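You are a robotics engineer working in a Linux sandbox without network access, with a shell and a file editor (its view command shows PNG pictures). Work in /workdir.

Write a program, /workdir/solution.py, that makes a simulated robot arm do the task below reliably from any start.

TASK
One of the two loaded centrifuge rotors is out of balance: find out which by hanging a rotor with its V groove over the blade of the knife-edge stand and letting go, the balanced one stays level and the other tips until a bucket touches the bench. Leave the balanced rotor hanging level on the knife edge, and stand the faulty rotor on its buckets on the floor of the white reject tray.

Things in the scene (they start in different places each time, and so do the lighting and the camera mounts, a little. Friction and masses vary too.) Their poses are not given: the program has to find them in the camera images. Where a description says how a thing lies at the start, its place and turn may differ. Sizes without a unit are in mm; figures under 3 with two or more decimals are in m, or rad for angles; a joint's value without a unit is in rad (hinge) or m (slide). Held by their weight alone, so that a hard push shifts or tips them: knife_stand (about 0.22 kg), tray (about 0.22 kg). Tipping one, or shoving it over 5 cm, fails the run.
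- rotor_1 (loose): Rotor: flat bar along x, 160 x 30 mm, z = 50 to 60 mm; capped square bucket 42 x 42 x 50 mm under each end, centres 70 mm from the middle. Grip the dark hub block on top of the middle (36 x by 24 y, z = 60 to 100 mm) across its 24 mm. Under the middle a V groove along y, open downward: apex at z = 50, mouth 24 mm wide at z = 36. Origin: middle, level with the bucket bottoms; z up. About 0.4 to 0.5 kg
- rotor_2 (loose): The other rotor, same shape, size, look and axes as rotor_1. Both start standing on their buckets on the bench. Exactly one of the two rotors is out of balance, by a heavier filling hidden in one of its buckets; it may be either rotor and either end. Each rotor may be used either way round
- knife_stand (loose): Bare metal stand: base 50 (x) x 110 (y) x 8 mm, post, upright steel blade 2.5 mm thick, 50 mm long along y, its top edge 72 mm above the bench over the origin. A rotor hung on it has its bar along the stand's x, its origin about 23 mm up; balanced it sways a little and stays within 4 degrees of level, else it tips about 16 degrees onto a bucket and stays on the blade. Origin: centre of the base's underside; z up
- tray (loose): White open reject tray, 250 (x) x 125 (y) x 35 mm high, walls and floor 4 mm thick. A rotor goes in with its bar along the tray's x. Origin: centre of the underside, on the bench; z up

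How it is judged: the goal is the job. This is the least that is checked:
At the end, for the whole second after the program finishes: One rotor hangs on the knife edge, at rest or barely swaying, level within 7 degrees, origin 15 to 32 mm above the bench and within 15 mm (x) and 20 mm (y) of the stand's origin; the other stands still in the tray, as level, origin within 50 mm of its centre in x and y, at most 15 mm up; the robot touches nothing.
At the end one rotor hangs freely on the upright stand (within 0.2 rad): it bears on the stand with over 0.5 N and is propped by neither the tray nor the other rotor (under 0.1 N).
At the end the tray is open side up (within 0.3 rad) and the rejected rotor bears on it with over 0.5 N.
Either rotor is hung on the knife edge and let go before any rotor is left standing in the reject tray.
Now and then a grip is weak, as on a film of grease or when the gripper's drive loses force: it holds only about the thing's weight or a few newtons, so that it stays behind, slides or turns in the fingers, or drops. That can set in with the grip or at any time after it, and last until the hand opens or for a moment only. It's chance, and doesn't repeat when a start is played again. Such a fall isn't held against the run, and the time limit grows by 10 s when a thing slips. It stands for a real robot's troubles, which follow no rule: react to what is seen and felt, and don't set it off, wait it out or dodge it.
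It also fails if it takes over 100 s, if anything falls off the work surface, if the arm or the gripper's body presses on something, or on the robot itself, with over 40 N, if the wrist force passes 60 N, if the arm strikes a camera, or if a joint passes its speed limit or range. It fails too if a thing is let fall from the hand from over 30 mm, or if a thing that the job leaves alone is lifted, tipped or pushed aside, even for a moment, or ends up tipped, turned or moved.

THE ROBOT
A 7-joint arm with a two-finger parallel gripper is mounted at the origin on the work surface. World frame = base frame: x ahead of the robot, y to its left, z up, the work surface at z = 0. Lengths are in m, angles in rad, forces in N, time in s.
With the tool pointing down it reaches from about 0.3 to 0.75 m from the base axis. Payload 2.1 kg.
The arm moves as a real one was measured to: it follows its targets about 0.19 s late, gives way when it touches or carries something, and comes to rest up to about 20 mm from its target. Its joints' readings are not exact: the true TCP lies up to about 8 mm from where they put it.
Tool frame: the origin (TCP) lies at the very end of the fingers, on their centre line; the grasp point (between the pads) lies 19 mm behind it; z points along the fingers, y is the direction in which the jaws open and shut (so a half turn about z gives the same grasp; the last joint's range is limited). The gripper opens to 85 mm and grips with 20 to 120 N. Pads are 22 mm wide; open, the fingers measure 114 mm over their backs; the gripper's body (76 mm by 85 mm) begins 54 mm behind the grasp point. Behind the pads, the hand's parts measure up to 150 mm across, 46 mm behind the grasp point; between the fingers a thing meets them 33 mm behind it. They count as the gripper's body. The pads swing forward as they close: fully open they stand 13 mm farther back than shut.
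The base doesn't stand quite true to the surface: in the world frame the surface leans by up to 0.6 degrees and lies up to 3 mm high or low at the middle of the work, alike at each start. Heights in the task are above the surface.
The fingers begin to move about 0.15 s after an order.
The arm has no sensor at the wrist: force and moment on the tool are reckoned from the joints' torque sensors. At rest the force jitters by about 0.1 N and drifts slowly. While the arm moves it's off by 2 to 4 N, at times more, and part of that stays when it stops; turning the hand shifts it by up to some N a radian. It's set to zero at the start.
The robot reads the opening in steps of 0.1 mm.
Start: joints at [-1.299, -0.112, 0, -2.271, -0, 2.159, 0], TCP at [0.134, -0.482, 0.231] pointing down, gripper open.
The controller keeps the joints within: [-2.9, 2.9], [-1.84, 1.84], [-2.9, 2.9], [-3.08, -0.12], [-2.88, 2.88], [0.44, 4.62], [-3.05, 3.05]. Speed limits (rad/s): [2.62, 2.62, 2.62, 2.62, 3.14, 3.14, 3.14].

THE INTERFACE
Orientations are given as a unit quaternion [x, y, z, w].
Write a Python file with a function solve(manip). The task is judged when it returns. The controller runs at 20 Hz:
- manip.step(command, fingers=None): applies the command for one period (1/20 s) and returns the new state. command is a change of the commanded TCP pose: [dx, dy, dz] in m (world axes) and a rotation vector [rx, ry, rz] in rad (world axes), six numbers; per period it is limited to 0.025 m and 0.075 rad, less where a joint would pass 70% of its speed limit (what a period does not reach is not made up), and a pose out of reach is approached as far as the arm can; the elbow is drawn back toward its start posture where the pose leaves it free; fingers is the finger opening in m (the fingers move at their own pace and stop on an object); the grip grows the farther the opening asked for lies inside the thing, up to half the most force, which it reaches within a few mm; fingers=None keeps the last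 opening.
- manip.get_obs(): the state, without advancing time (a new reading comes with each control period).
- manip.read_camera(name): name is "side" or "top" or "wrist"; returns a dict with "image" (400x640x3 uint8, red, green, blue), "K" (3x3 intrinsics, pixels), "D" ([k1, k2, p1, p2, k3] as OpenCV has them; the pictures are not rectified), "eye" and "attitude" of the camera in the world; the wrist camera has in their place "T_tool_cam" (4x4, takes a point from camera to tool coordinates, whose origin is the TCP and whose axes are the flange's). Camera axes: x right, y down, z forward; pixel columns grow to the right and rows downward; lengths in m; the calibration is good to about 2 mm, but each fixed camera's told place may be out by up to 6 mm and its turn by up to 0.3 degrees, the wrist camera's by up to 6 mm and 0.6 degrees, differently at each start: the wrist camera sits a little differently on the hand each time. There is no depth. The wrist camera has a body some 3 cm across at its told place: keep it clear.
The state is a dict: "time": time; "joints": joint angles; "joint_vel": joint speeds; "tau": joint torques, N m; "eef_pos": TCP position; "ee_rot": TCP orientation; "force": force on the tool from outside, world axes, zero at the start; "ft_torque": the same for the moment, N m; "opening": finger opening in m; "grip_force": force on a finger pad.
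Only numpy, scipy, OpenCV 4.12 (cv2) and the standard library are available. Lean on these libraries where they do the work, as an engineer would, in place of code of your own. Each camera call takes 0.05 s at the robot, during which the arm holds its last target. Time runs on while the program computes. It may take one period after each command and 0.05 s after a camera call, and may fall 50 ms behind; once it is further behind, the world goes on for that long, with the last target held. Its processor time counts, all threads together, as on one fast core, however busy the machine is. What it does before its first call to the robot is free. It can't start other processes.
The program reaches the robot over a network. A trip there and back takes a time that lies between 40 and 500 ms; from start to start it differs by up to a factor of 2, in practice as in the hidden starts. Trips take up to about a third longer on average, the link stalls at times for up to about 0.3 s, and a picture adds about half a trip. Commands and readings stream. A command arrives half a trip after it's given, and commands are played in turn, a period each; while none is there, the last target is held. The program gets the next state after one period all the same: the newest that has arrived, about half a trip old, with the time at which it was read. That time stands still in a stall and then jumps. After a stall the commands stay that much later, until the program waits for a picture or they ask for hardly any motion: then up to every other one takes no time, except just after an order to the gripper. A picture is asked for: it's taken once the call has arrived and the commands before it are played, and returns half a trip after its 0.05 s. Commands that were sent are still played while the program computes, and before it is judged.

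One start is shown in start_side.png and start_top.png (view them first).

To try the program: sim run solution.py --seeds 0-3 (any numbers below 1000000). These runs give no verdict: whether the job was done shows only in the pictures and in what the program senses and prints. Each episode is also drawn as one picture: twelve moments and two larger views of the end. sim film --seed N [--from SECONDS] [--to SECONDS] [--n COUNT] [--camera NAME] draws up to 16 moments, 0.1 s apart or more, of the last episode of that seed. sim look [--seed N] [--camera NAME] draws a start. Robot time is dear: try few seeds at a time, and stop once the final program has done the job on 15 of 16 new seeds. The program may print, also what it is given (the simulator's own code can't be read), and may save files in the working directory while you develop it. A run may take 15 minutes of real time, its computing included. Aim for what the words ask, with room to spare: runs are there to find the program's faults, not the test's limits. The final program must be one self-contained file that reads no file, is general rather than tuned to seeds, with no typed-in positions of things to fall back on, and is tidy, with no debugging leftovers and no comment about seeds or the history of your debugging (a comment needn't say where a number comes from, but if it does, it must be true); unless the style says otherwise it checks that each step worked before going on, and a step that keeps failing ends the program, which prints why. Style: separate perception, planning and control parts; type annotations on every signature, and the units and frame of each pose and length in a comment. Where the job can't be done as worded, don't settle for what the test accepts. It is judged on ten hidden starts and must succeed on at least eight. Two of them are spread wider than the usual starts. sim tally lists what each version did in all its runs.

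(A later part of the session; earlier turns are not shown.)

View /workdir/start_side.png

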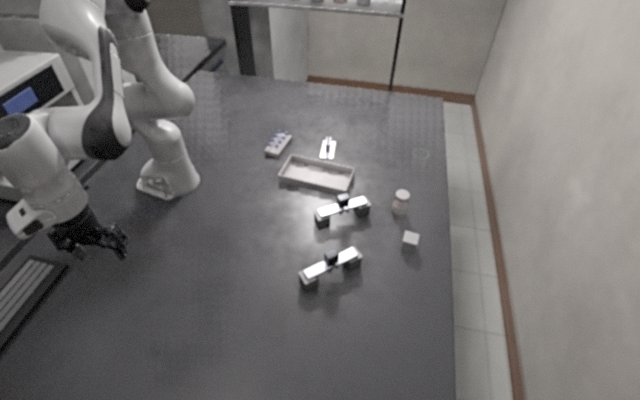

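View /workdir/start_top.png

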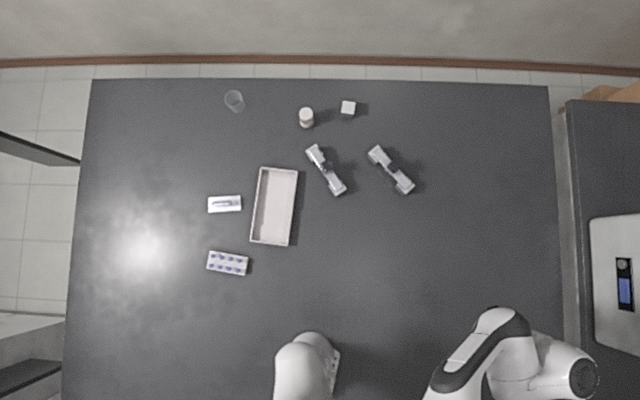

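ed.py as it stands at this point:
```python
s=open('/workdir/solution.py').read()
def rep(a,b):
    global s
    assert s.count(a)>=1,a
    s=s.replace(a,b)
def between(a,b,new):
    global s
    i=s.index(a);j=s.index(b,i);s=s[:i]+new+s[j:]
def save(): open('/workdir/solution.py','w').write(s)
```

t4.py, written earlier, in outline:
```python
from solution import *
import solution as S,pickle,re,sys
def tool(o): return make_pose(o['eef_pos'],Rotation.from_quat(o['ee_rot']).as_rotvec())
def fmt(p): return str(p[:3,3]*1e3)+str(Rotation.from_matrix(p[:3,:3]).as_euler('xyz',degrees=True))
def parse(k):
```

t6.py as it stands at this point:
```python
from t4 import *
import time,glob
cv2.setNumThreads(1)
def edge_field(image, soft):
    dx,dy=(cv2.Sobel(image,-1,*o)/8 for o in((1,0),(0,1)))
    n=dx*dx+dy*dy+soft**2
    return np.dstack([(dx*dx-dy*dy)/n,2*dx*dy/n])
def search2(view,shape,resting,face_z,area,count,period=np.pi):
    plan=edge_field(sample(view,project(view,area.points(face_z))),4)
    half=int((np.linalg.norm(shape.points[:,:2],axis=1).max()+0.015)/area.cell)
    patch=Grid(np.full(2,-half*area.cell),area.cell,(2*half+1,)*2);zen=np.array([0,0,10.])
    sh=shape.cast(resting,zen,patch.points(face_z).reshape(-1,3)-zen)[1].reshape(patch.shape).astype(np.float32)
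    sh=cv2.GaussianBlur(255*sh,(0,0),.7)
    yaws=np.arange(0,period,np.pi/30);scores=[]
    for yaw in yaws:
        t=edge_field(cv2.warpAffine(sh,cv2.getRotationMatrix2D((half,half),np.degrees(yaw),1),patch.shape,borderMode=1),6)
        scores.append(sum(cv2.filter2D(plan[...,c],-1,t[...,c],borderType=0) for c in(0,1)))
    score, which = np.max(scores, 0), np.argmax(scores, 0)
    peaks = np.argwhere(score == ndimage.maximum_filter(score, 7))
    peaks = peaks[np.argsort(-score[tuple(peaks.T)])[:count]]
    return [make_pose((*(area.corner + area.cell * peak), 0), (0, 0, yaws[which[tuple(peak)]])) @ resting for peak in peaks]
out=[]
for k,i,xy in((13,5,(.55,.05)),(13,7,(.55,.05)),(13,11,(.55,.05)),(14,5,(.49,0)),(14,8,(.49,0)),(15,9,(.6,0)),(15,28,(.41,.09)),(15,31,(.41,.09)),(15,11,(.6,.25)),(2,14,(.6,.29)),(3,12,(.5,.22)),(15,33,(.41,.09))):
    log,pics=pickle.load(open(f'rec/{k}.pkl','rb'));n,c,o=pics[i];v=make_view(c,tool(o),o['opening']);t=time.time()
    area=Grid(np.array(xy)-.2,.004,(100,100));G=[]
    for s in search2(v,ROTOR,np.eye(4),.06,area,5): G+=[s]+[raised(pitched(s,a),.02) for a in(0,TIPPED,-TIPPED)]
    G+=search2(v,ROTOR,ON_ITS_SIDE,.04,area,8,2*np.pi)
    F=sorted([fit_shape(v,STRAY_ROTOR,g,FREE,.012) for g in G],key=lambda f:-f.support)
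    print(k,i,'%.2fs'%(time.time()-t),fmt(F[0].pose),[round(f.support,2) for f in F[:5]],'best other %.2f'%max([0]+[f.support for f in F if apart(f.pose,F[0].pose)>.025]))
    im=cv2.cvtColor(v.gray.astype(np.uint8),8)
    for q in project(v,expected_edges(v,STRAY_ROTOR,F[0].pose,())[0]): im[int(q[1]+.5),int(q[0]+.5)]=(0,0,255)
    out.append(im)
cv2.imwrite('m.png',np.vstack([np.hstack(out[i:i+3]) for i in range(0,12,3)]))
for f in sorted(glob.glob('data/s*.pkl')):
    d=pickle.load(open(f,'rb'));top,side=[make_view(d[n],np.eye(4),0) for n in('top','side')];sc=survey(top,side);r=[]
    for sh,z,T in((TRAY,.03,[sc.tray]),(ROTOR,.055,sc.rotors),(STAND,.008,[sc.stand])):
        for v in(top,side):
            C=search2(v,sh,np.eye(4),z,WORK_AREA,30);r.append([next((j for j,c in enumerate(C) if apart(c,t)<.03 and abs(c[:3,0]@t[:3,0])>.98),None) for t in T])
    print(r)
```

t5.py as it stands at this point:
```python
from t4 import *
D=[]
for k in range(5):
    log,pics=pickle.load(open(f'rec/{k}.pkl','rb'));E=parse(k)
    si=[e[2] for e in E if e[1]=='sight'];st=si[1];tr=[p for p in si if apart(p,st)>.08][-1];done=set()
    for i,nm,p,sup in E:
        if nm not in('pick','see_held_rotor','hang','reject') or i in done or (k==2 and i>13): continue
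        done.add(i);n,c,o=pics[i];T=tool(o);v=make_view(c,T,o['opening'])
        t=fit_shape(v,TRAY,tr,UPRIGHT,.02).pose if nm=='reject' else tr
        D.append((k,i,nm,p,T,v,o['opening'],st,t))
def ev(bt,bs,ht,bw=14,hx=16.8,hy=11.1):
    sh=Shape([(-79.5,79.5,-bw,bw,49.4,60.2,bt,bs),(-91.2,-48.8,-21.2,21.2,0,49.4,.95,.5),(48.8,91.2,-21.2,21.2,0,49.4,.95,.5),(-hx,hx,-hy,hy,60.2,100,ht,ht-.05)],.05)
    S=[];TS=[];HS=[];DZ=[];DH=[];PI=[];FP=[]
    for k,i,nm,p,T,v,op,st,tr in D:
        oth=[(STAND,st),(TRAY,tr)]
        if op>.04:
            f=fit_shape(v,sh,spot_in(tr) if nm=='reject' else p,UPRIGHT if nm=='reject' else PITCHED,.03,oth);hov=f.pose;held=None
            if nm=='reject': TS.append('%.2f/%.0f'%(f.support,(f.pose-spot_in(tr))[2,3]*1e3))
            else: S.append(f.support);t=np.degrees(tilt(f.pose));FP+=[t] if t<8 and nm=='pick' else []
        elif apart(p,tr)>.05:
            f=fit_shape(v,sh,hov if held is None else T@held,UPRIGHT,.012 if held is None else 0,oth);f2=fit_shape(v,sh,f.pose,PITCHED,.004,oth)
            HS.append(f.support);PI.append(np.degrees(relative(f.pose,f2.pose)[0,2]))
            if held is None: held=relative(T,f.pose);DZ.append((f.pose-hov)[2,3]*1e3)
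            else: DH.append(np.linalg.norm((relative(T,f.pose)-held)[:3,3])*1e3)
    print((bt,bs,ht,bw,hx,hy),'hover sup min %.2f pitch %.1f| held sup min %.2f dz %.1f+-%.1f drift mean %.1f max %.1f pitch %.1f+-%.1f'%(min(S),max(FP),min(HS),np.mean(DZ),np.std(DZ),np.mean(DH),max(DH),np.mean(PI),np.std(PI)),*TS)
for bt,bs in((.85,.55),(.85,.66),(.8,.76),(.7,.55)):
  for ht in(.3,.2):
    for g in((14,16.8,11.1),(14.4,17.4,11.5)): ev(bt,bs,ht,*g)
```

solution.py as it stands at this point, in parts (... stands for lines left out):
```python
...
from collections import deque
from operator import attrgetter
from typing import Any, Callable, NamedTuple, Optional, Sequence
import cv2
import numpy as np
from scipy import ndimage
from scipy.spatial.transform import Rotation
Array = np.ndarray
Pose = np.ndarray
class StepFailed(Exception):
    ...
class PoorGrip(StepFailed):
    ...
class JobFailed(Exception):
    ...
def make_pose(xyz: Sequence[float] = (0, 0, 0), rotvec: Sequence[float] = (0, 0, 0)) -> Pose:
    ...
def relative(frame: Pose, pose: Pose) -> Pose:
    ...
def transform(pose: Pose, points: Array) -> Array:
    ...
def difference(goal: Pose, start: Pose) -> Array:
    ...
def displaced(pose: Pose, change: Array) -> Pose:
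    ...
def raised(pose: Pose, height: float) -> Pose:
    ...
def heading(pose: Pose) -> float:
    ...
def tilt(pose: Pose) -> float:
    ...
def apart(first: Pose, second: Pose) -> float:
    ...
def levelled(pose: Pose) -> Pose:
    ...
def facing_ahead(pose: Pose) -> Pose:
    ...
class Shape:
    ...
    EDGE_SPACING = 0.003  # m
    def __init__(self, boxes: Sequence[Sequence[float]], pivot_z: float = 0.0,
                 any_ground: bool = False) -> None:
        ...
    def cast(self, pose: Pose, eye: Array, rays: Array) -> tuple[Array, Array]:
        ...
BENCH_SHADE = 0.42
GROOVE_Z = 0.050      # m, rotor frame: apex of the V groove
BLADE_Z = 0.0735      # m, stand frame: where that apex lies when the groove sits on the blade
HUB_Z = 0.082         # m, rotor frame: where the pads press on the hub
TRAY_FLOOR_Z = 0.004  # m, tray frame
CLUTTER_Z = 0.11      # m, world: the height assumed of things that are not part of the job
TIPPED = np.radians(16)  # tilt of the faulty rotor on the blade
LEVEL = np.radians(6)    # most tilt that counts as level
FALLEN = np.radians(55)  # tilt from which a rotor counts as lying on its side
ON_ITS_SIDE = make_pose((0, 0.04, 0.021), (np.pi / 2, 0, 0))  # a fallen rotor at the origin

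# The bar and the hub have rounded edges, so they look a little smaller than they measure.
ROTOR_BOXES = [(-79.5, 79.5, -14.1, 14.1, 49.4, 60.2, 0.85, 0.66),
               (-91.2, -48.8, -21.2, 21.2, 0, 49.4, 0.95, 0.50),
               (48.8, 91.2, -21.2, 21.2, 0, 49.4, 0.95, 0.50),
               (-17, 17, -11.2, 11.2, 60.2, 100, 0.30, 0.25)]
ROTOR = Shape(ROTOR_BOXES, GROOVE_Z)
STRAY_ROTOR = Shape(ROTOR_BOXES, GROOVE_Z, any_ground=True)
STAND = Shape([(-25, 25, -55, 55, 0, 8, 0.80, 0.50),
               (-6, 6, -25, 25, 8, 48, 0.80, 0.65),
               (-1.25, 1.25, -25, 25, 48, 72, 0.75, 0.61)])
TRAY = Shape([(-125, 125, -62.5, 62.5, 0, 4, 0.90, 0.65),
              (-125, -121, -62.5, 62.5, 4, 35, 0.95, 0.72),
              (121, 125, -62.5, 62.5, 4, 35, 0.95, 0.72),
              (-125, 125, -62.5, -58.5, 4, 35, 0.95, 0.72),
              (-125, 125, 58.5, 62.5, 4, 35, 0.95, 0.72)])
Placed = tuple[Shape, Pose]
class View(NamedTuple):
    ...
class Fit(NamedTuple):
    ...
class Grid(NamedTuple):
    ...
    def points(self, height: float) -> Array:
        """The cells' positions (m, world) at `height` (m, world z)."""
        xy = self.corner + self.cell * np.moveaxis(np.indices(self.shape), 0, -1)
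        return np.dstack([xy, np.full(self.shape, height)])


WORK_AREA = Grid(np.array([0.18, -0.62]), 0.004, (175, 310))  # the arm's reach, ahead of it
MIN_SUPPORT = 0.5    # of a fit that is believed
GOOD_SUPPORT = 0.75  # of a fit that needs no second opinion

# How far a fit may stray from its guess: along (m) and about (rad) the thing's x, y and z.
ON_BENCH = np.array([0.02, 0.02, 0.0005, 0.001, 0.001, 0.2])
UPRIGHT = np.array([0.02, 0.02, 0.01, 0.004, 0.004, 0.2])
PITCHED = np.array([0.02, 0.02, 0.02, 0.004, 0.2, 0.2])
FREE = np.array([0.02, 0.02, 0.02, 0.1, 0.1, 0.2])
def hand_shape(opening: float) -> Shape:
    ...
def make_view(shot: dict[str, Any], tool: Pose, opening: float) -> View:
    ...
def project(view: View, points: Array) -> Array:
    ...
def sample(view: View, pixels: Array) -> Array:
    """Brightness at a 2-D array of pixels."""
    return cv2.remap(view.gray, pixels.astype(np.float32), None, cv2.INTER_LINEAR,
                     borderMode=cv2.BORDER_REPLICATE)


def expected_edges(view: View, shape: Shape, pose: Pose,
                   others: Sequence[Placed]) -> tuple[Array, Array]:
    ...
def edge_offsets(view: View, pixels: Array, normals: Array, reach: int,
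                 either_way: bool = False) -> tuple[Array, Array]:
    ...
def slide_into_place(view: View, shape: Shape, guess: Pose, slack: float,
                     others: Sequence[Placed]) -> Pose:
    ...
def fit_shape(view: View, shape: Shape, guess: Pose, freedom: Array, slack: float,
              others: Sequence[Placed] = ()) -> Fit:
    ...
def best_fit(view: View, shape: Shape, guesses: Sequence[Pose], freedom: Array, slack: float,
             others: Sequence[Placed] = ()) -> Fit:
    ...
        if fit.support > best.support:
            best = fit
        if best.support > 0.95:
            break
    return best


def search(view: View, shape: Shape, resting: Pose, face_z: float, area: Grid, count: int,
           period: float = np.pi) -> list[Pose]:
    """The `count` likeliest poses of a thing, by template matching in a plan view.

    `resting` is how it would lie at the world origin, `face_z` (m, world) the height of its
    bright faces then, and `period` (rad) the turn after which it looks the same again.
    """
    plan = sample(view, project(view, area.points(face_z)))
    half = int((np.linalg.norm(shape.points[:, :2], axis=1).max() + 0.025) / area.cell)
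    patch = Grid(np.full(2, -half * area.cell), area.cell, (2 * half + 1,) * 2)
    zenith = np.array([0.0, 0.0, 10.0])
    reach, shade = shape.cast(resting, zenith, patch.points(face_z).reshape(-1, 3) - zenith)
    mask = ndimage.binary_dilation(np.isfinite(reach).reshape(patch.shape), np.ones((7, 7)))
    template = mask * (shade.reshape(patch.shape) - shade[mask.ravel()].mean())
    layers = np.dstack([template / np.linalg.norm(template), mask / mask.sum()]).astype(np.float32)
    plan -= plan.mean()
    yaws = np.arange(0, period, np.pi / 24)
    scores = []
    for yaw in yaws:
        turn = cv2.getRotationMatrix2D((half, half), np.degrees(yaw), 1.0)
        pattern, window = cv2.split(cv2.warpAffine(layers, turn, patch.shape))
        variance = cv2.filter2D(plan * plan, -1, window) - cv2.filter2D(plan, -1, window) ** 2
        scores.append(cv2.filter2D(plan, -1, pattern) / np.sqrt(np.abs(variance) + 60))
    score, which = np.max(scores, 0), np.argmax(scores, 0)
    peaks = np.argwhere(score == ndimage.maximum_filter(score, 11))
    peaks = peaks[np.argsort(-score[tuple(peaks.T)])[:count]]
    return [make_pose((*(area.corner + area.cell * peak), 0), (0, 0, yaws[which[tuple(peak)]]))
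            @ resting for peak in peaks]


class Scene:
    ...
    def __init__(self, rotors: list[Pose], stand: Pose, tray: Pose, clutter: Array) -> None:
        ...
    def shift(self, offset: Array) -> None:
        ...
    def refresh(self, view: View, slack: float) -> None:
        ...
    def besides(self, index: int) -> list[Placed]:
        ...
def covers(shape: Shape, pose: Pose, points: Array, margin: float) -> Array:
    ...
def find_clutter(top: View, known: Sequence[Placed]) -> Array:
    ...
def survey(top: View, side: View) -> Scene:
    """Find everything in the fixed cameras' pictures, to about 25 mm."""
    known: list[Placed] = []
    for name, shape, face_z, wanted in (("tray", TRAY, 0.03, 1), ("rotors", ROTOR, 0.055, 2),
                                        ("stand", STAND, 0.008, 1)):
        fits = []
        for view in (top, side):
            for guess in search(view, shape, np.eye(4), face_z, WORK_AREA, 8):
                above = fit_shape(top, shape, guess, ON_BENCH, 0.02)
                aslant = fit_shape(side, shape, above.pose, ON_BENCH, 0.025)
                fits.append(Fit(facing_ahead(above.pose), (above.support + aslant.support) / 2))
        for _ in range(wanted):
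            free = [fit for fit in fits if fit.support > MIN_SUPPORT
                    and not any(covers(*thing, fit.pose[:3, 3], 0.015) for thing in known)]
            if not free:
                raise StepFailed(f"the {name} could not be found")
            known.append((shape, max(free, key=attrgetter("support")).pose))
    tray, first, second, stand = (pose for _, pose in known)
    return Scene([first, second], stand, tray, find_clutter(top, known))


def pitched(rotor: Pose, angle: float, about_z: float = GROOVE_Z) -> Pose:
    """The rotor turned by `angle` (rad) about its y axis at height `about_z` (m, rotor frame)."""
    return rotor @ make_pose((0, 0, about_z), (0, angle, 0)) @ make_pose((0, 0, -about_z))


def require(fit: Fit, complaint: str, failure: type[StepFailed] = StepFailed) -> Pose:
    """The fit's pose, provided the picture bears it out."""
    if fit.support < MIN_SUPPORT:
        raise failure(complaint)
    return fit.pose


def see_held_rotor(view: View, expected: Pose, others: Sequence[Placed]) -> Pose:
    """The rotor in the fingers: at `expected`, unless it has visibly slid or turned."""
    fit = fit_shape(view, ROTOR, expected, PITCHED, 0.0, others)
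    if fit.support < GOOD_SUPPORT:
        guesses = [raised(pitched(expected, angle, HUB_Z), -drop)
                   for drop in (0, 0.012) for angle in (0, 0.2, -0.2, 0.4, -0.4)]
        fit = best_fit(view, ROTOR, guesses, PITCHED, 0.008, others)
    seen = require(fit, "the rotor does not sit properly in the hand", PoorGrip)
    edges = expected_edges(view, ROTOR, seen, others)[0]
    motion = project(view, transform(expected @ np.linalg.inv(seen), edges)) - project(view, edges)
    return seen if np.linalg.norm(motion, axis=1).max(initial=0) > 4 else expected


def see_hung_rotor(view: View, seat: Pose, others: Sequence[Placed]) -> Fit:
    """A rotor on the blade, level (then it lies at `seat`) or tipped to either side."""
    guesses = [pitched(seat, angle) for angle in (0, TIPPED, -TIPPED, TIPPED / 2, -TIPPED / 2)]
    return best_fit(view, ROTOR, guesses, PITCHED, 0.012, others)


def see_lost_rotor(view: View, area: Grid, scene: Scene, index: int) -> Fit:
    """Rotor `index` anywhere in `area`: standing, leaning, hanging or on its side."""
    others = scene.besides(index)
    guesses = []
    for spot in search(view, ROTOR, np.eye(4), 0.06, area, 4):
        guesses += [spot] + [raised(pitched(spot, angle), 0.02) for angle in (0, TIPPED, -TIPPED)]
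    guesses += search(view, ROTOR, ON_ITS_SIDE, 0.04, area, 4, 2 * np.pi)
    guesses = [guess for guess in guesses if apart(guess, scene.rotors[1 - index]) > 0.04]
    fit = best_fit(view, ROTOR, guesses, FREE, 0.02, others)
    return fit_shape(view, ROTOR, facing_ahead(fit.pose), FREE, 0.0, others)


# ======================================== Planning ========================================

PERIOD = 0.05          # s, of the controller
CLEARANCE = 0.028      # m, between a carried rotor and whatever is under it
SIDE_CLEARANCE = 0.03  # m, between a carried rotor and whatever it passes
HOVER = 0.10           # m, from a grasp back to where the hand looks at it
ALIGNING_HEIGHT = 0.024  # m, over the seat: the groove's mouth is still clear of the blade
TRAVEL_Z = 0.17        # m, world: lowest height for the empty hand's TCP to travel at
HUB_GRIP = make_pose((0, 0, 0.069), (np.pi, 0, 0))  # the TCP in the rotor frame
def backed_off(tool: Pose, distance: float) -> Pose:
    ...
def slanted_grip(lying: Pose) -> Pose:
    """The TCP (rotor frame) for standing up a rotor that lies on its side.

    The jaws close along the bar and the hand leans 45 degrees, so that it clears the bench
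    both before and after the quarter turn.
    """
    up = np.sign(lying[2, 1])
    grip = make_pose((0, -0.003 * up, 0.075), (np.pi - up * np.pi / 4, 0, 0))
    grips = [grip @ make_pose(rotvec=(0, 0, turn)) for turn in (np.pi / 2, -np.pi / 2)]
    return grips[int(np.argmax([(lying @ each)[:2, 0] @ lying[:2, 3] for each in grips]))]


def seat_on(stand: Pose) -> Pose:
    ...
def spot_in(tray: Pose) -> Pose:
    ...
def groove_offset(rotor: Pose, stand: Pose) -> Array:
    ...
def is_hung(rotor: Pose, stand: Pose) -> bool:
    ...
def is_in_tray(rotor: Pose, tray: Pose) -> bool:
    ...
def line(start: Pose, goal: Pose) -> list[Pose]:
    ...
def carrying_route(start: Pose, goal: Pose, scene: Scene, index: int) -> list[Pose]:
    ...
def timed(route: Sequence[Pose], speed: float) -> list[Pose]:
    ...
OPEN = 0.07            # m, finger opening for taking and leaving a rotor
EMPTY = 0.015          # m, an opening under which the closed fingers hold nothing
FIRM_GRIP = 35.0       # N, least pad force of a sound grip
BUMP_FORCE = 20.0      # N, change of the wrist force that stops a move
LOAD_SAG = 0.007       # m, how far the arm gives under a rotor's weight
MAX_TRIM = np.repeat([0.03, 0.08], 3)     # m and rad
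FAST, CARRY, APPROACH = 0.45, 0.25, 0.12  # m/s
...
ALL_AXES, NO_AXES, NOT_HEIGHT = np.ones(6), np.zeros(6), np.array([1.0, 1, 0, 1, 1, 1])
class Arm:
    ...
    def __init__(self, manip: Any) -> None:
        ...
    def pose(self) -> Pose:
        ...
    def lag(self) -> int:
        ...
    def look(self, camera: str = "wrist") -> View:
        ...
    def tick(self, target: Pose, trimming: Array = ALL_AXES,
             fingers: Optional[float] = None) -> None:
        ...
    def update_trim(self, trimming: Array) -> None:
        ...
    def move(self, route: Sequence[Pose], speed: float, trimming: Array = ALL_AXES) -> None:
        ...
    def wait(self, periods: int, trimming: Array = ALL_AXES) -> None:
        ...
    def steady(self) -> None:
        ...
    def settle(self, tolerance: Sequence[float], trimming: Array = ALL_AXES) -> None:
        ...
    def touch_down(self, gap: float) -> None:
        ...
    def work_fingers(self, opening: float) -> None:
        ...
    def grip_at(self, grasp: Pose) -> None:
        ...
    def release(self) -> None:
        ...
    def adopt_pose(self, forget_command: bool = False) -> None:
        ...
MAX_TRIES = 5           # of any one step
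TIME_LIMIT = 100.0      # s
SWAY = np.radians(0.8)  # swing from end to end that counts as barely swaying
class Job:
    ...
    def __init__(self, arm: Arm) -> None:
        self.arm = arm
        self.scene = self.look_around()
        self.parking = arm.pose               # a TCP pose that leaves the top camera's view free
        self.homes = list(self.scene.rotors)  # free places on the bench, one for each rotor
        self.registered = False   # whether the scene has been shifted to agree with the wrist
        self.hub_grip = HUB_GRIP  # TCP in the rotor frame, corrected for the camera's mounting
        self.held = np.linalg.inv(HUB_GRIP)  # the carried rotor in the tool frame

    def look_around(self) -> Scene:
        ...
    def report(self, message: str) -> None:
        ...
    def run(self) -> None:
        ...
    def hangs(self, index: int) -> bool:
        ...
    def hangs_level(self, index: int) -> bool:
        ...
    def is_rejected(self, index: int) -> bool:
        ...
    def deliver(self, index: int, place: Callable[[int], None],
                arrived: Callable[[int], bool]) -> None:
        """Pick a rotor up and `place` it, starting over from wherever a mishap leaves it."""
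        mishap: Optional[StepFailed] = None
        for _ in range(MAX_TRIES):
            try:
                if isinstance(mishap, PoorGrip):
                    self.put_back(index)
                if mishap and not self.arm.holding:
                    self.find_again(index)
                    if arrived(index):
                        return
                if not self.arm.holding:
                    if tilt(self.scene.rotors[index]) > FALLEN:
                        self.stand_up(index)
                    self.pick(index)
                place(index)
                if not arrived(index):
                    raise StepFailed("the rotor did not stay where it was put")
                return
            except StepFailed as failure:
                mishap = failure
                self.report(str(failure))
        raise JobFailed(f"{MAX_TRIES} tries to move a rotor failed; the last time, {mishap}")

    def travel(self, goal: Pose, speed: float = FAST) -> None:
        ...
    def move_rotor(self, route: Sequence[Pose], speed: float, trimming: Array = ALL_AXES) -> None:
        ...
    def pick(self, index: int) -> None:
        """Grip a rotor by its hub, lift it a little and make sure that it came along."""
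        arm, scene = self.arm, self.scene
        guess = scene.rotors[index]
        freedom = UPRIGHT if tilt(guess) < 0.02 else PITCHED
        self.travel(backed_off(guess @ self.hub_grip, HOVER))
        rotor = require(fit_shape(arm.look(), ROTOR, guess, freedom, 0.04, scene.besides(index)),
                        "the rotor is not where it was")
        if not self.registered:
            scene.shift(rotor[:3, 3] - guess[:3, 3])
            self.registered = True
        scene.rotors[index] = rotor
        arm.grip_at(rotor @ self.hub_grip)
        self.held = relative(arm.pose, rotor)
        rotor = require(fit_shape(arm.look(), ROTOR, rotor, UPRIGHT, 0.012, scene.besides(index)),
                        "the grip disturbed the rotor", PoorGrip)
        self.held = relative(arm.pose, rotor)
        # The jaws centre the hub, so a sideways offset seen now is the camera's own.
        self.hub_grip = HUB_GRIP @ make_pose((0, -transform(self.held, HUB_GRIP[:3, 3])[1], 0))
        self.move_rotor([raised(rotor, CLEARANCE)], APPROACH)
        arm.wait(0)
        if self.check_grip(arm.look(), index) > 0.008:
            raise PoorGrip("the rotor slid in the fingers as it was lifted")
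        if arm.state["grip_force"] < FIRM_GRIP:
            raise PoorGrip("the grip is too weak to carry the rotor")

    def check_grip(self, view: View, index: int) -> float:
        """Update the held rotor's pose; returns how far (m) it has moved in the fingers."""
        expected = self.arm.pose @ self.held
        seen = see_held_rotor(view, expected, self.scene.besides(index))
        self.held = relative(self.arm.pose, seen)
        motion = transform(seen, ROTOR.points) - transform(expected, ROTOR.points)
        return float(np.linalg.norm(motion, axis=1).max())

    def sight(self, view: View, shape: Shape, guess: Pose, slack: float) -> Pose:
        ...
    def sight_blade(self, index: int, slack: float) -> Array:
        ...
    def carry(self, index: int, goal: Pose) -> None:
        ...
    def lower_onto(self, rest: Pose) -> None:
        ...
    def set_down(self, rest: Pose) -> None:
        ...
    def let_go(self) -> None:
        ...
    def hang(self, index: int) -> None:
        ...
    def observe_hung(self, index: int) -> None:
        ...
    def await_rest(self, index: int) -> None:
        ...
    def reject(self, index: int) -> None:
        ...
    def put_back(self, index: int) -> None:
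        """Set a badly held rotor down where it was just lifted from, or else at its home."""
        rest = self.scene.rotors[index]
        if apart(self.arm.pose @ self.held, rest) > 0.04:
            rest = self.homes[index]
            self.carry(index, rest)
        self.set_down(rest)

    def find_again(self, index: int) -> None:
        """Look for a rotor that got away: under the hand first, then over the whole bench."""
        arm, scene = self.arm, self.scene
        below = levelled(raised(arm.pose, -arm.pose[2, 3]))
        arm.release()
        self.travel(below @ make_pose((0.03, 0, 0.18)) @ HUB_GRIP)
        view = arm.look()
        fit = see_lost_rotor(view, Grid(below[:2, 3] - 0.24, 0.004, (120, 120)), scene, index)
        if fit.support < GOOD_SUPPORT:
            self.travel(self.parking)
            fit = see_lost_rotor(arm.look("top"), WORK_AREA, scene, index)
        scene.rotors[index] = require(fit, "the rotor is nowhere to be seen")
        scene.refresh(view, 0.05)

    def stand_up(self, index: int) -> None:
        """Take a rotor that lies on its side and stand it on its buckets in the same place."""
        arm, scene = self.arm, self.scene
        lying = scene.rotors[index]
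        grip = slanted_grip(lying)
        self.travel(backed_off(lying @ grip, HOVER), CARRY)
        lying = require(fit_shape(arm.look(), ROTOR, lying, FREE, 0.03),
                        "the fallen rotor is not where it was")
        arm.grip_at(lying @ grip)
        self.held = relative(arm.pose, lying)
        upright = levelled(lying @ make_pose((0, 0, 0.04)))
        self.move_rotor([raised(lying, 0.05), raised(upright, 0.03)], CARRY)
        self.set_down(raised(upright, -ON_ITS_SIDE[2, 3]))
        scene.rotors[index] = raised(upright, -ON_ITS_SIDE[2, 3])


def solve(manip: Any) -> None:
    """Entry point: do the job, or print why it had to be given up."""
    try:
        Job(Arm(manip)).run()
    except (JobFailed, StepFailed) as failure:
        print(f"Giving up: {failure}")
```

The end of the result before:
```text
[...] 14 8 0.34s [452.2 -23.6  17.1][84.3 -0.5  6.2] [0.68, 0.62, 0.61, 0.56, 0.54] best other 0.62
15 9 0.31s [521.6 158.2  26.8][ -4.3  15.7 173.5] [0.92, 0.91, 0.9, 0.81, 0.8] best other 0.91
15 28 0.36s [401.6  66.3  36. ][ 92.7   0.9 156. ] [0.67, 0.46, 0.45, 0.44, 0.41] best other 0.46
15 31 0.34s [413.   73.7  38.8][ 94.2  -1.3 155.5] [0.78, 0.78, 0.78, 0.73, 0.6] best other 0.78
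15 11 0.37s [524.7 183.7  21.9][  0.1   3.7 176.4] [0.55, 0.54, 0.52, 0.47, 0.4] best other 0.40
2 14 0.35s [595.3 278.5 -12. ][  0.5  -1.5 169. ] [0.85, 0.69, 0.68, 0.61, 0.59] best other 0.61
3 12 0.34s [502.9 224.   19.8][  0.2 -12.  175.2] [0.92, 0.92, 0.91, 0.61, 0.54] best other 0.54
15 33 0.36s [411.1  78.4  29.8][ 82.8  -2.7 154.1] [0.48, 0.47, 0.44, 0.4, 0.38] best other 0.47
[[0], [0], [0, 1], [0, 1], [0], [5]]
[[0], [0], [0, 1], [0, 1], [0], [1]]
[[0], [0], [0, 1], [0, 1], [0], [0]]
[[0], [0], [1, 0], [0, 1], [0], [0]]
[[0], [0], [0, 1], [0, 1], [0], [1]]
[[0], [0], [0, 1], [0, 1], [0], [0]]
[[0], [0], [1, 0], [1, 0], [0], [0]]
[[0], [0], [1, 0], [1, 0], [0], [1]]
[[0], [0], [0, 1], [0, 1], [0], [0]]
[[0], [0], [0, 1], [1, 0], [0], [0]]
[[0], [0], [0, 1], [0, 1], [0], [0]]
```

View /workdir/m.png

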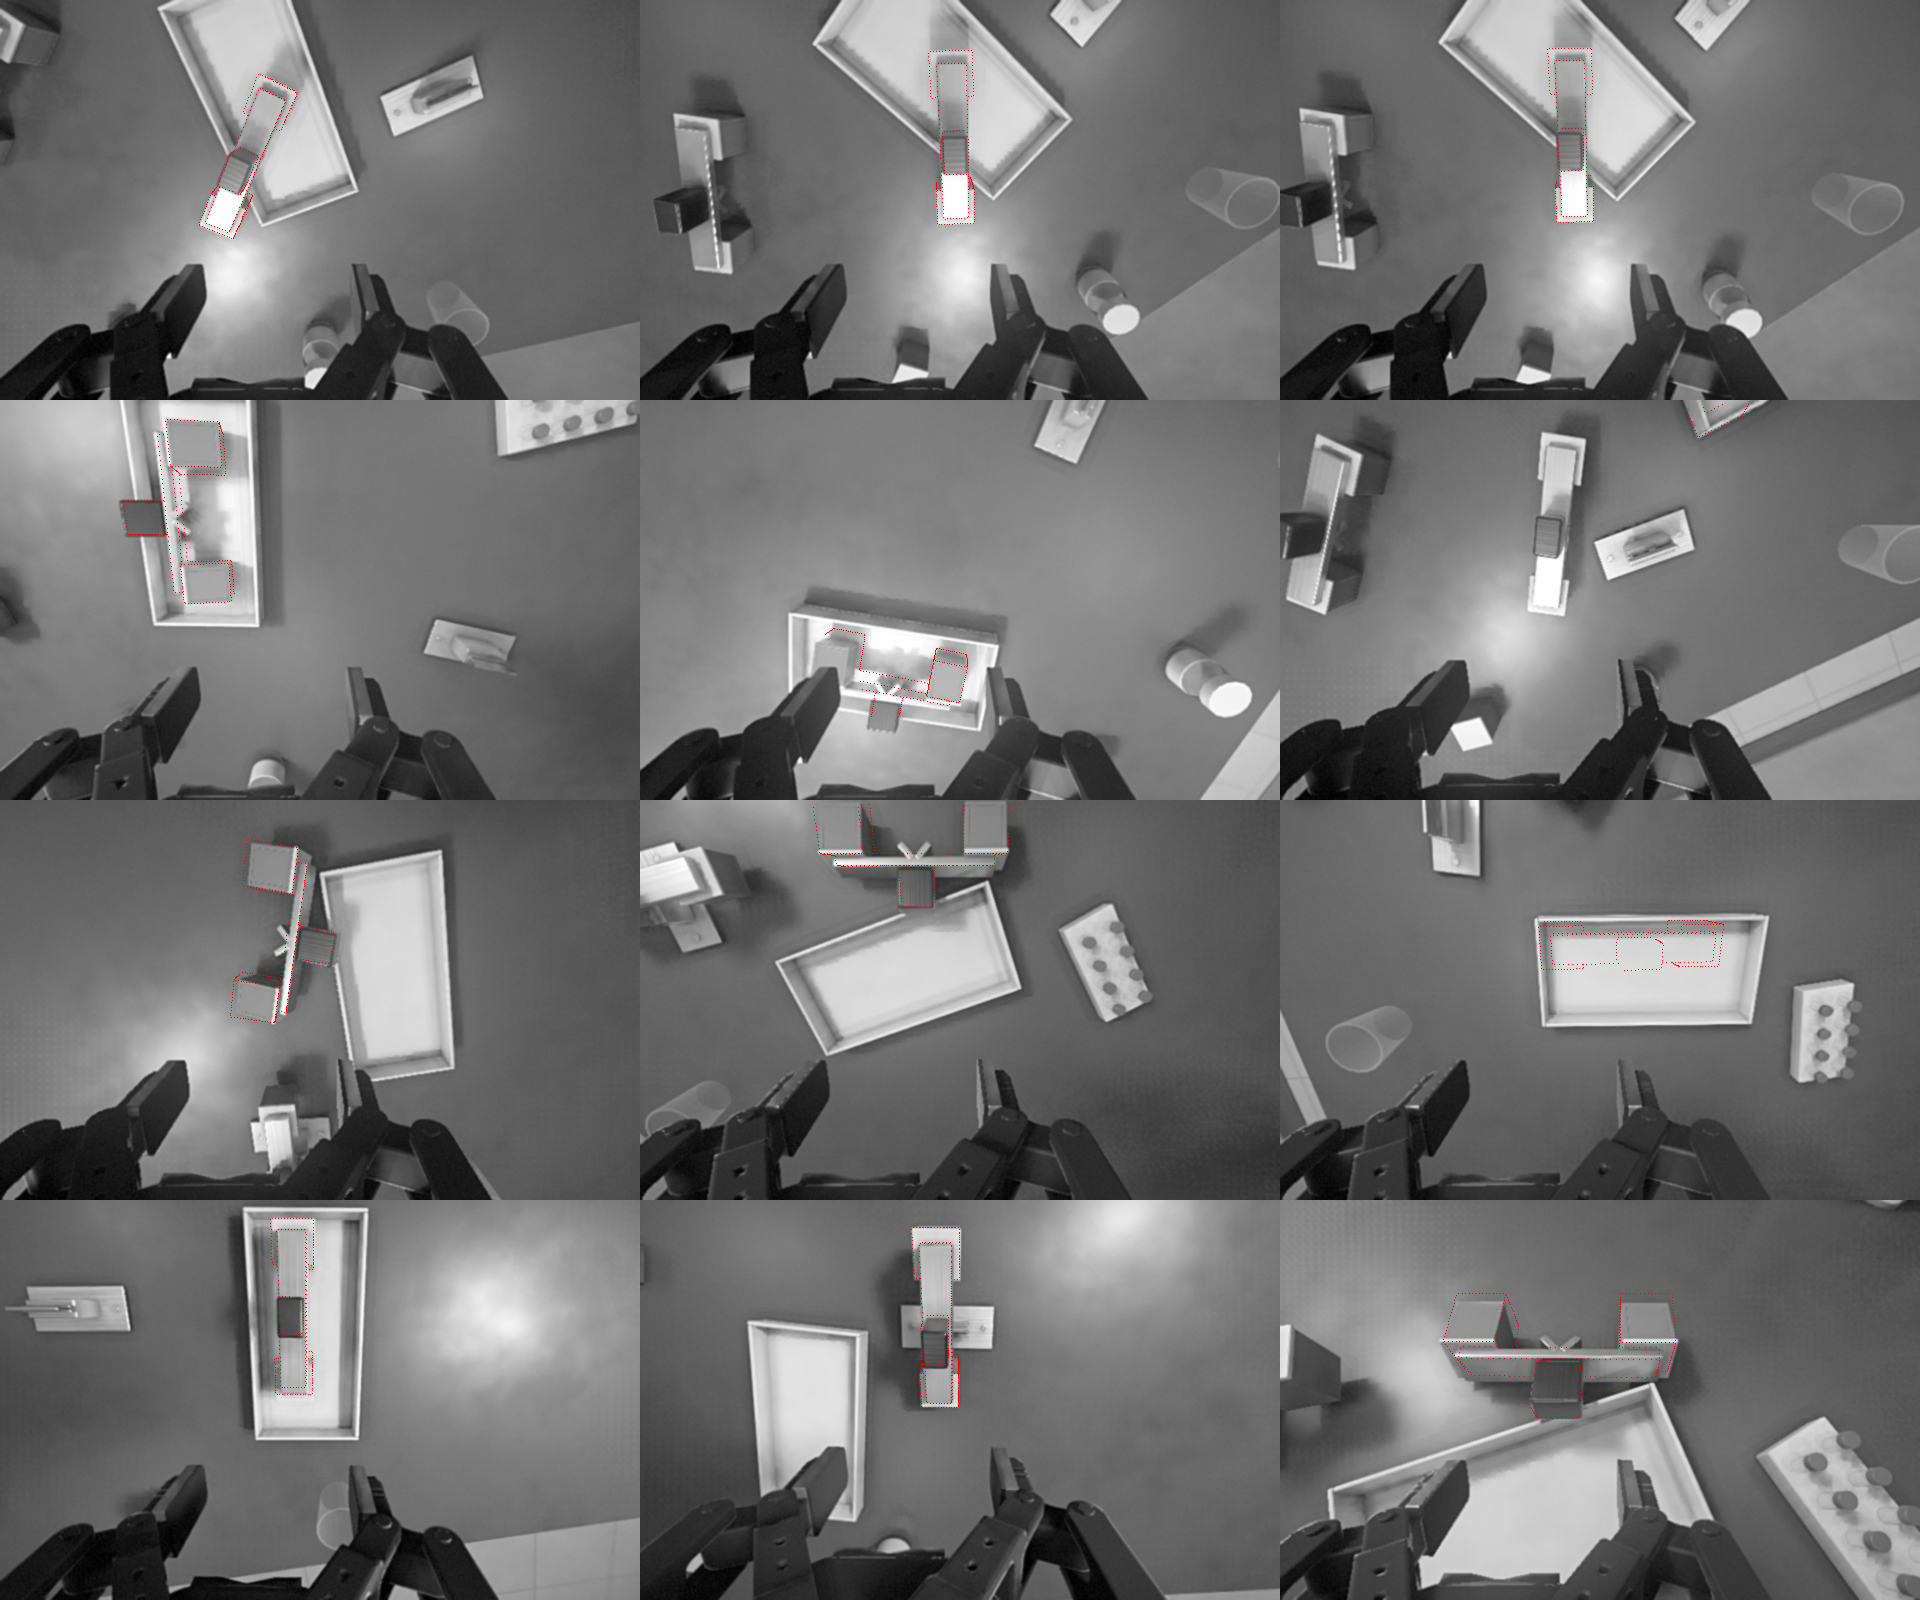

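```bash
cd /workdir; python3 - <<'E'
from ed import *
between("def search(","    score, which",'''def edge_field(image: Array, faint: float) -> list[Array]:
    """Cosine and sine of twice the edge direction, fading for gradients under `faint`."""
    dx, dy = cv2.Sobel(image, -1, 1, 0) / 8, cv2.Sobel(image, -1, 0, 1) / 8
    strength = dx * dx + dy * dy + faint ** 2
    return [(dx * dx - dy * dy) / strength, 2 * dx * dy / strength]


def search(view: View, shape: Shape, resting: Pose, face_z: float, area: Grid, count: int,
           period: float = np.pi) -> list[Pose]:
    """The `count` likeliest poses of a thing, by matching edge directions in a plan view.

    `resting` is how it would lie at the world origin, `face_z` (m, world) the height of its
    upper faces then, and `period` (rad) the turn after which it looks the same again.
    """
    plan = edge_field(sample(view, project(view, area.points(face_z))), 4)
    half = int((np.linalg.norm(shape.points[:, :2], axis=1).max() + 0.015) / area.cell)
    patch = Grid(np.full(2, -half * area.cell), area.cell, (2 * half + 1, 2 * half + 1))
    zenith = np.array([0.0, 0.0, 10.0])
    shade = shape.cast(resting, zenith, patch.points(face_z).reshape(-1, 3) - zenith)[1]
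    template = cv2.GaussianBlur(255 * shade.reshape(patch.shape).astype(np.float32), (0, 0), 0.7)
    yaws = np.arange(0, period, np.pi / 30)
    scores = []
    for yaw in yaws:
        turn = cv2.getRotationMatrix2D((half, half), np.degrees(yaw), 1.0)
        turned = cv2.warpAffine(template, turn, patch.shape, borderMode=cv2.BORDER_REPLICATE)
        scores.append(sum(cv2.filter2D(layer, -1, pattern, borderType=cv2.BORDER_CONSTANT)
                          for layer, pattern in zip(plan, edge_field(turned, 6))))
''')
rep("maximum_filter(score, 11)","maximum_filter(score, 7)")
rep("face_z, WORK_AREA, 8)","face_z, WORK_AREA, 5)")
rep("STRAY_ROTOR = Shape(ROTOR_BOXES, GROOVE_Z, any_ground=True)",'''STRAY_ROTOR = Shape([(-80, 80, -14.5, 14.5, 50, 60, 0.85, 0.66),
                     (-91, -49, -21, 21, 47, 50, 0.95, 0.85),
                     (49, 91, -21, 21, 47, 50, 0.95, 0.85),
                     (-90.5, -49.5, -20.5, 20.5, 0, 47, 0.60, 0.50),
                     (49.5, 90.5, -20.5, 20.5, 0, 47, 0.60, 0.50),
                     (-17.5, 17.5, -11.5, 11.5, 60, 100, 0.30, 0.25)], GROOVE_Z, any_ground=True)''')
between("ROTOR_BOXES = ","STRAY_ROTOR =",'''ROTOR = Shape([(-79.5, 79.5, -14.1, 14.1, 49.4, 60.2, 0.85, 0.66),
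               (-91.2, -48.8, -21.2, 21.2, 0, 49.4, 0.95, 0.50),
               (48.8, 91.2, -21.2, 21.2, 0, 49.4, 0.95, 0.50),
               (-17, 17, -11.2, 11.2, 60.2, 100, 0.30, 0.25)], GROOVE_Z)
''')
between("def see_lost_rotor","# =====",'''def in_picture(view: View, shape: Shape, pose: Pose) -> bool:
    """Whether most of a thing lies within the picture's frame."""
    pixels = project(view, transform(pose, shape.points))
    return bool(np.all((pixels > 0) & (pixels < view.gray.shape[::-1]), axis=1).mean() > 0.7)


def see_lost_rotor(view: View, area: Grid, other_rotor: Pose) -> Fit:
    """A rotor anywhere in `area` but the other one: standing, leaning, hanging or on its side."""
    guesses = search(view, STRAY_ROTOR, ON_ITS_SIDE, 0.04, area, 8, 2 * np.pi)
    for spot in search(view, STRAY_ROTOR, np.eye(4), 0.06, area, 5):
        guesses += [spot] + [raised(pitched(spot, angle), 0.02) for angle in (0, TIPPED, -TIPPED)]
    guesses = [guess for guess in guesses
               if apart(guess, other_rotor) > 0.04 and in_picture(view, ROTOR, guess)]
    rough = facing_ahead(best_fit(view, STRAY_ROTOR, guesses, FREE, 0.012).pose)
    nearer = view.camera[:3, 3] - rough[:3, 3]
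    guesses = [make_pose(share * nearer) @ turned_about(rough, (roll, 0, 0))
               for share in (0, 0.03, -0.03) for roll in (0, 0.2, -0.2)]
    return best_fit(view, STRAY_ROTOR, guesses, FREE, 0.006)


''')
between("def pitched","def require",'''def turned_about(rotor: Pose, rotvec: Sequence[float], height: float = GROOVE_Z) -> Pose:
    """The rotor turned (rad, its own axes) about the point at `height` (m) on its z axis."""
    return rotor @ make_pose((0, 0, height), rotvec) @ make_pose((0, 0, -height))


def pitched(rotor: Pose, angle: float, height: float = GROOVE_Z) -> Pose:
    """The rotor turned by `angle` (rad) about its y axis at `height` (m, rotor frame)."""
    return turned_about(rotor, (0, angle, 0), height)


''')
rep('''def see_held_rotor''','''class GripMarks:
    """The edges of a rotor in the wrist picture, which stay put as long as the grip holds."""

    def __init__(self, view: View, rotor: Pose) -> None:
        points, normals = expected_edges(view, STRAY_ROTOR, rotor, ())
        pixels = project(view, points)
        offsets, found = edge_offsets(view, pixels, normals, 3, either_way=True)
        self.pixels, self.normals = (pixels + offsets[:, None] * normals)[found], normals[found]

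    def unmoved(self, view: View) -> bool:
        """Whether most edges along the bar, and most across it, are where they were."""
        offsets, found = edge_offsets(view, self.pixels, self.normals, 1, either_way=True)
        kept, across = found & (np.abs(offsets) < 1), np.abs(self.normals[:, 1]) > 0.7
        return all(2 * kept[group].sum() > group.sum() for group in (across, ~across))


def see_held_rotor''')
rep('''    """Brightness at a 2-D array of pixels."""
''','''    """Brightness at a 2-D array of pixels."""
    if pixels.size == 0:
        return np.zeros(pixels.shape[:2], np.float32)
''')
between("def see_held_rotor","def see_hung_rotor",'''def see_held_rotor(view: View, gripped: Pose, others: Sequence[Placed]) -> Fit:
    """The rotor in the fingers, which may have slid or turned from where it was `gripped`."""
    fit = fit_shape(view, ROTOR, gripped, PITCHED, 0.0, others)
    guesses = [raised(pitched(gripped, angle, HUB_Z), -drop)
               for drop in (0, 0.01, 0.02) for angle in (0, 0.15, -0.15, 0.3, -0.3)]
    shifted = best_fit(view, ROTOR, guesses, PITCHED, 0.006, others)
    return shifted if shifted.support > fit.support + 0.1 else fit


''')
between("        self.held = relative(arm.pose, rotor)\n        rotor = require","        self.move_rotor([raised(rotor, CLEARANCE)]",'''        view = arm.look()
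        gripped = fit_shape(view, ROTOR, rotor, UPRIGHT, 0.012, scene.besides(index))
        if gripped.support < MIN_SUPPORT:
            gripped = fit_shape(view, STRAY_ROTOR, rotor, UPRIGHT, 0.006)
        self.held = relative(arm.pose, rotor)
        rotor = require(gripped, "the grip disturbed the rotor", PoorGrip)
        self.held, self.marks = relative(arm.pose, rotor), GripMarks(view, rotor)
        # The jaws centre the hub, so a sideways offset seen now is the camera's own.
        self.hub_grip = HUB_GRIP @ make_pose((0, -transform(self.held, HUB_GRIP[:3, 3])[1], 0))
''')
between("        expected = self.arm.pose @ self.held","        motion = transform(seen, ROTOR",'''        if self.marks and self.marks.unmoved(view):
            return 0.0
        expected = self.arm.pose @ self.held
        seen = require(see_held_rotor(view, expected, self.scene.besides(index)),
                       "the rotor does not sit properly in the hand", PoorGrip)
        self.held, self.marks = relative(self.arm.pose, seen), GripMarks(view, seen)
''')
rep('''  # the carried rotor in the tool frame
''','''  # the carried rotor in the tool frame
        self.marks: Optional[GripMarks] = None
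''')
rep('''                if mishap and not self.arm.holding:''','''                elif mishap and not self.arm.holding:''')
between("    def find_again","def solve",'''    def find_again(self, index: int) -> None:
        """Find a rotor that got away: near the hand, or else by way of the top camera."""
        arm, scene = self.arm, self.scene
        near = arm.pose if apart(arm.pose, arm.last_held_at) > 0.15 else arm.last_held_at
        arm.release()
        try:
            self.look_down_for(index, near)
        except StepFailed:
            self.travel(self.parking)
            fit = see_lost_rotor(arm.look("top"), WORK_AREA, scene.rotors[1 - index])
            self.look_down_for(index, require(fit, "the rotor is nowhere to be seen"))

    def look_down_for(self, index: int, near: Pose) -> None:
        """Search for a rotor with the wrist camera, from high over `near`."""
        scene = self.scene
        below = make_pose((*near[:2, 3], 0), (0, 0, heading(facing_ahead(self.arm.target))))
        self.travel(below @ make_pose((0.02, 0, 0.18)) @ HUB_GRIP)
        view = self.arm.look()
        area = Grid(near[:2, 3] - 0.2, 0.004, (100, 100))
        fit = see_lost_rotor(view, area, scene.rotors[1 - index])
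        if fit.support < STRAY_SUPPORT:
            raise StepFailed("the rotor is not to be seen under the hand")
        scene.rotors[index] = likeliest_rest(view, fit.pose, scene.besides(index))
        scene.refresh(view, 0.05)

    def stand_up(self, index: int) -> None:
        """Take a rotor that lies on its side and stand it on its buckets at its home."""
        arm, scene = self.arm, self.scene
        lying = scene.rotors[index]
        grasp = lying @ slanted_grip(lying)
        self.travel(backed_off(grasp, HOVER))
        arm.grip_at(grasp)
        self.held = relative(arm.pose, lying)
        upright = make_pose(self.homes[index][:3, 3], (0, 0, heading(lying)))
        self.move_rotor([raised(lying, 0.07), raised(levelled(lying), 0.07)], CARRY)
        self.carry(index, upright)
        self.set_down(upright)
        scene.rotors[index] = upright


''')
rep('''# ======================================== Planning''','''def likeliest_rest(view: View, rotor: Pose, others: Sequence[Placed]) -> Pose:
    """A found rotor's pose made exact, taking it that a slight lean is no lean."""
    if abs(rotor[2, 1]) > np.sin(LEVEL):
        return rotor
    guess = turned_about(rotor, (-np.arcsin(rotor[2, 1]), 0, 0))
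    fit = fit_shape(view, ROTOR, guess, PITCHED, 0.005, others)
    pose = fit.pose if fit.support > GOOD_SUPPORT else guess
    return levelled(pose) if tilt(pose) < LEVEL / 2 else pose


# ======================================== Planning''')
rep("GOOD_SUPPORT =","STRAY_SUPPORT = 0.62  # the same for a STRAY_ROTOR, whose edges more often match by chance\nGOOD_SUPPORT =")
rep('''    return grips[int(np.argmax([(lying @ each)[:2, 0] @ lying[:2, 3] for each in grips]))]''','''    outward = np.append(lying[:2, 3] / np.linalg.norm(lying[:2, 3]), -0.6)
    return grips[int(np.argmax([(lying @ each)[:3, 0] @ outward for each in grips]))]''')
rep('''    both before and after the quarter turn.
''','''    both before and after the quarter turn.  The camera starts on the upper side unless that
    would wind the last joint too far.
''')
save()
E
cat > t7.py <<'E'
from t4 import *
import time
out=[]
for k,i,xy in((13,5,(.55,.05)),(14,5,(.49,0)),(15,9,(.6,0)),(15,28,(.41,.09)),(15,31,(.41,.09)),(15,33,(.41,.09)),(15,11,(.6,.25)),(2,14,(.6,.29)),(3,12,(.5,.22)),(13,6,0),(14,6,0),(15,29,0)):
    log,pics=pickle.load(open(f'rec/{k}.pkl','rb'));n,c,o=pics[i];v=make_view(c,tool(o),o['opening'])
    sc=survey(*[make_view(pics[j][1],np.eye(4),0) for j in(0,1)]);t=time.time()
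    oth=sc.rotors[int(np.argmax([apart(r,sc.stand) for r in sc.rotors]))] if i<25 else sc.stand
    f=see_lost_rotor(v,Grid(np.array(xy)-.2,.004,(100,100)) if xy else WORK_AREA,oth)
    print(k,i,'%.2fs'%(time.time()-t),fmt(f.pose),round(f.support,2),fmt(likeliest_rest(v,f.pose,sc.besides(0)[1:])))
    im=cv2.cvtColor(v.gray.astype(np.uint8),8)
    for q in project(v,expected_edges(v,STRAY_ROTOR,f.pose,())[0]): im[int(q[1]+.5),int(q[0]+.5)]=(0,0,255)
    out.append(im)
cv2.imwrite('m.png',np.vstack([np.hstack(out[i:i+3]) for i in range(0,6,3)]))
for k in range(16):
    log,pics=pickle.load(open(f'rec/{k}.pkl','rb'));s='';done=set()
    for i,nm,p,sup in parse(k):
        n,c,o=pics[i]
        if o['opening']>.04 or i in done: continue
        done.add(i);v=make_view(c,tool(o),o['opening'])
        if nm=='pick': m=GripMarks(v,p);s+=' |'
        else:
            of,fo=edge_offsets(v,m.pixels,m.normals,1,True);kp=fo&(abs(of)<1);a=abs(m.normals[:,1])>.7
            s+=' %d/%d%s'%(kp[a].mean()*100,kp[~a].mean()*100,'' if m.unmoved(v) else '!!')
    print(k,s)
E
python3 t7.py
```

View /workdir/m.png

```text
13 5 0.51s [562.7  60.9   2.9][ -0.1   0.6 -41.6] 0.94 [562.3  61.5   5. ][  0.    0.  -41.2]
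14 5 0.47s [451.9 -18.6  26.5][73.5  0.6  8.9] 0.84 [451.9 -18.6  26.5][73.5  0.6  8.9]
15 9 0.44s [610.6 -41.3   4.3][ -1.5  -0.5 -38.9] 0.93 [611.5 -39.8   5. ][  0.   0. -39.]
15 28 0.56s [405.5  74.2  24.5][-72.5  -0.6 -23.9] 0.93 [405.5  74.2  24.5][-72.5  -0.6 -23.9]
15 31 0.47s [417.5  82.2  24.7][-72.2  -0.4 -24.1] 0.9 [417.5  82.2  24.7][-72.2  -0.4 -24.1]
15 33 0.55s [415.4  84.6  24.8][-71.7  -1.1 -23.8] 0.86 [415.4  84.6  24.8][-71.7  -1.1 -23.8]
15 11 0.55s [522.8 178.4  81.8][  2.  -11.1  -3.5] 0.54 [522.7 176.7  81.8][  0.  -11.1  -3.5]
2 14 0.52s [595.  278.8 -11.8][ -0.3   2.1 -11. ] 0.8 [600.2 280.6   9.6][  0.    0.  -10.4]
3 12 0.49s [501.6 224.8  24.1][-0.2 14.6 -5.3] 0.91 [501.1 224.8  25.6][-0.  15.3 -5.2]
13 6 0.74s [545.6  70.3  26.3][ -4.1   0.2 -42.7] 0.7 [547.6  73.4  23.5][  0.    0.  -41.9]
14 6 0.73s [423.3 -88.9  49.8][ -3.8 -11.5   9.1] 0.63 [422.8 -85.6  49.7][ -0.1 -11.5   9.1]
15 29 0.75s [397.5  88.4  26.7][-84.4  -0.2 -24.5] 0.81 [397.5  88.4  26.7][-84.4  -0.2 -24.5]
0  | 100/97 97/100 100/99 100/98 100/98 | 100/98 93/70 | 100/96 100/97 100/96 100/97 100/96
1  | 100/96 63/82 54/78 78/79 | 100/100 71/70 | 100/100 73/68
2  | 100/100 90/89 90/89 92/92 | 96/97 43/88!!
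3  | 100/97 95/86 95/84 97/84 | 100/98 | 100/98 81/78 | 100/100 95/95 100/98 100/98
4  | 100/98 61/85 61/82 61/84 | 64/79 | 100/92 85/76 | 90/61 40/44!! 47/47!! 40/46!! 47/50!!
5  | 97/94 97/90 97/86 97/84 | 100/90 93/90 | 95/98 90/86 90/80 92/80 90/81
6  | 100/98 100/96 100/98 100/96 | 96/95 72/82 | 100/96 96/100 100/96 100/96 100/95
7  | 100/98 78/75 78/82 90/84 | 97/92 78/75 | 92/97 85/78 80/75 80/83
8  | 21/55!! 56/51 48/58!! 48/56!! | 100/96 40/76!! | | 100/100 97/93 100/94 100/86
9  | 100/99 100/92 100/92 100/91 | 100/98 88/49!!
10  | 100/98 75/97 78/90 69/86 | 20/83!! 13/80!! | 100/92 90/88 92/85 95/86
11  | 100/100 72/94 80/92 75/89 | 93/98 51/70 | 94/100 71/76 71/83 64/87 71/83
12  | 100/100 95/72 95/76 95/77 90/80 | 100/95 80/82 | 100/100 88/57 71/56 85/69
13  | 100/98 | |
14  | 100/91
15  | 96/99 | 96/100 | 100/97 90/87 90/91 93/89 93/88 | 21/83!! | 100/99
```

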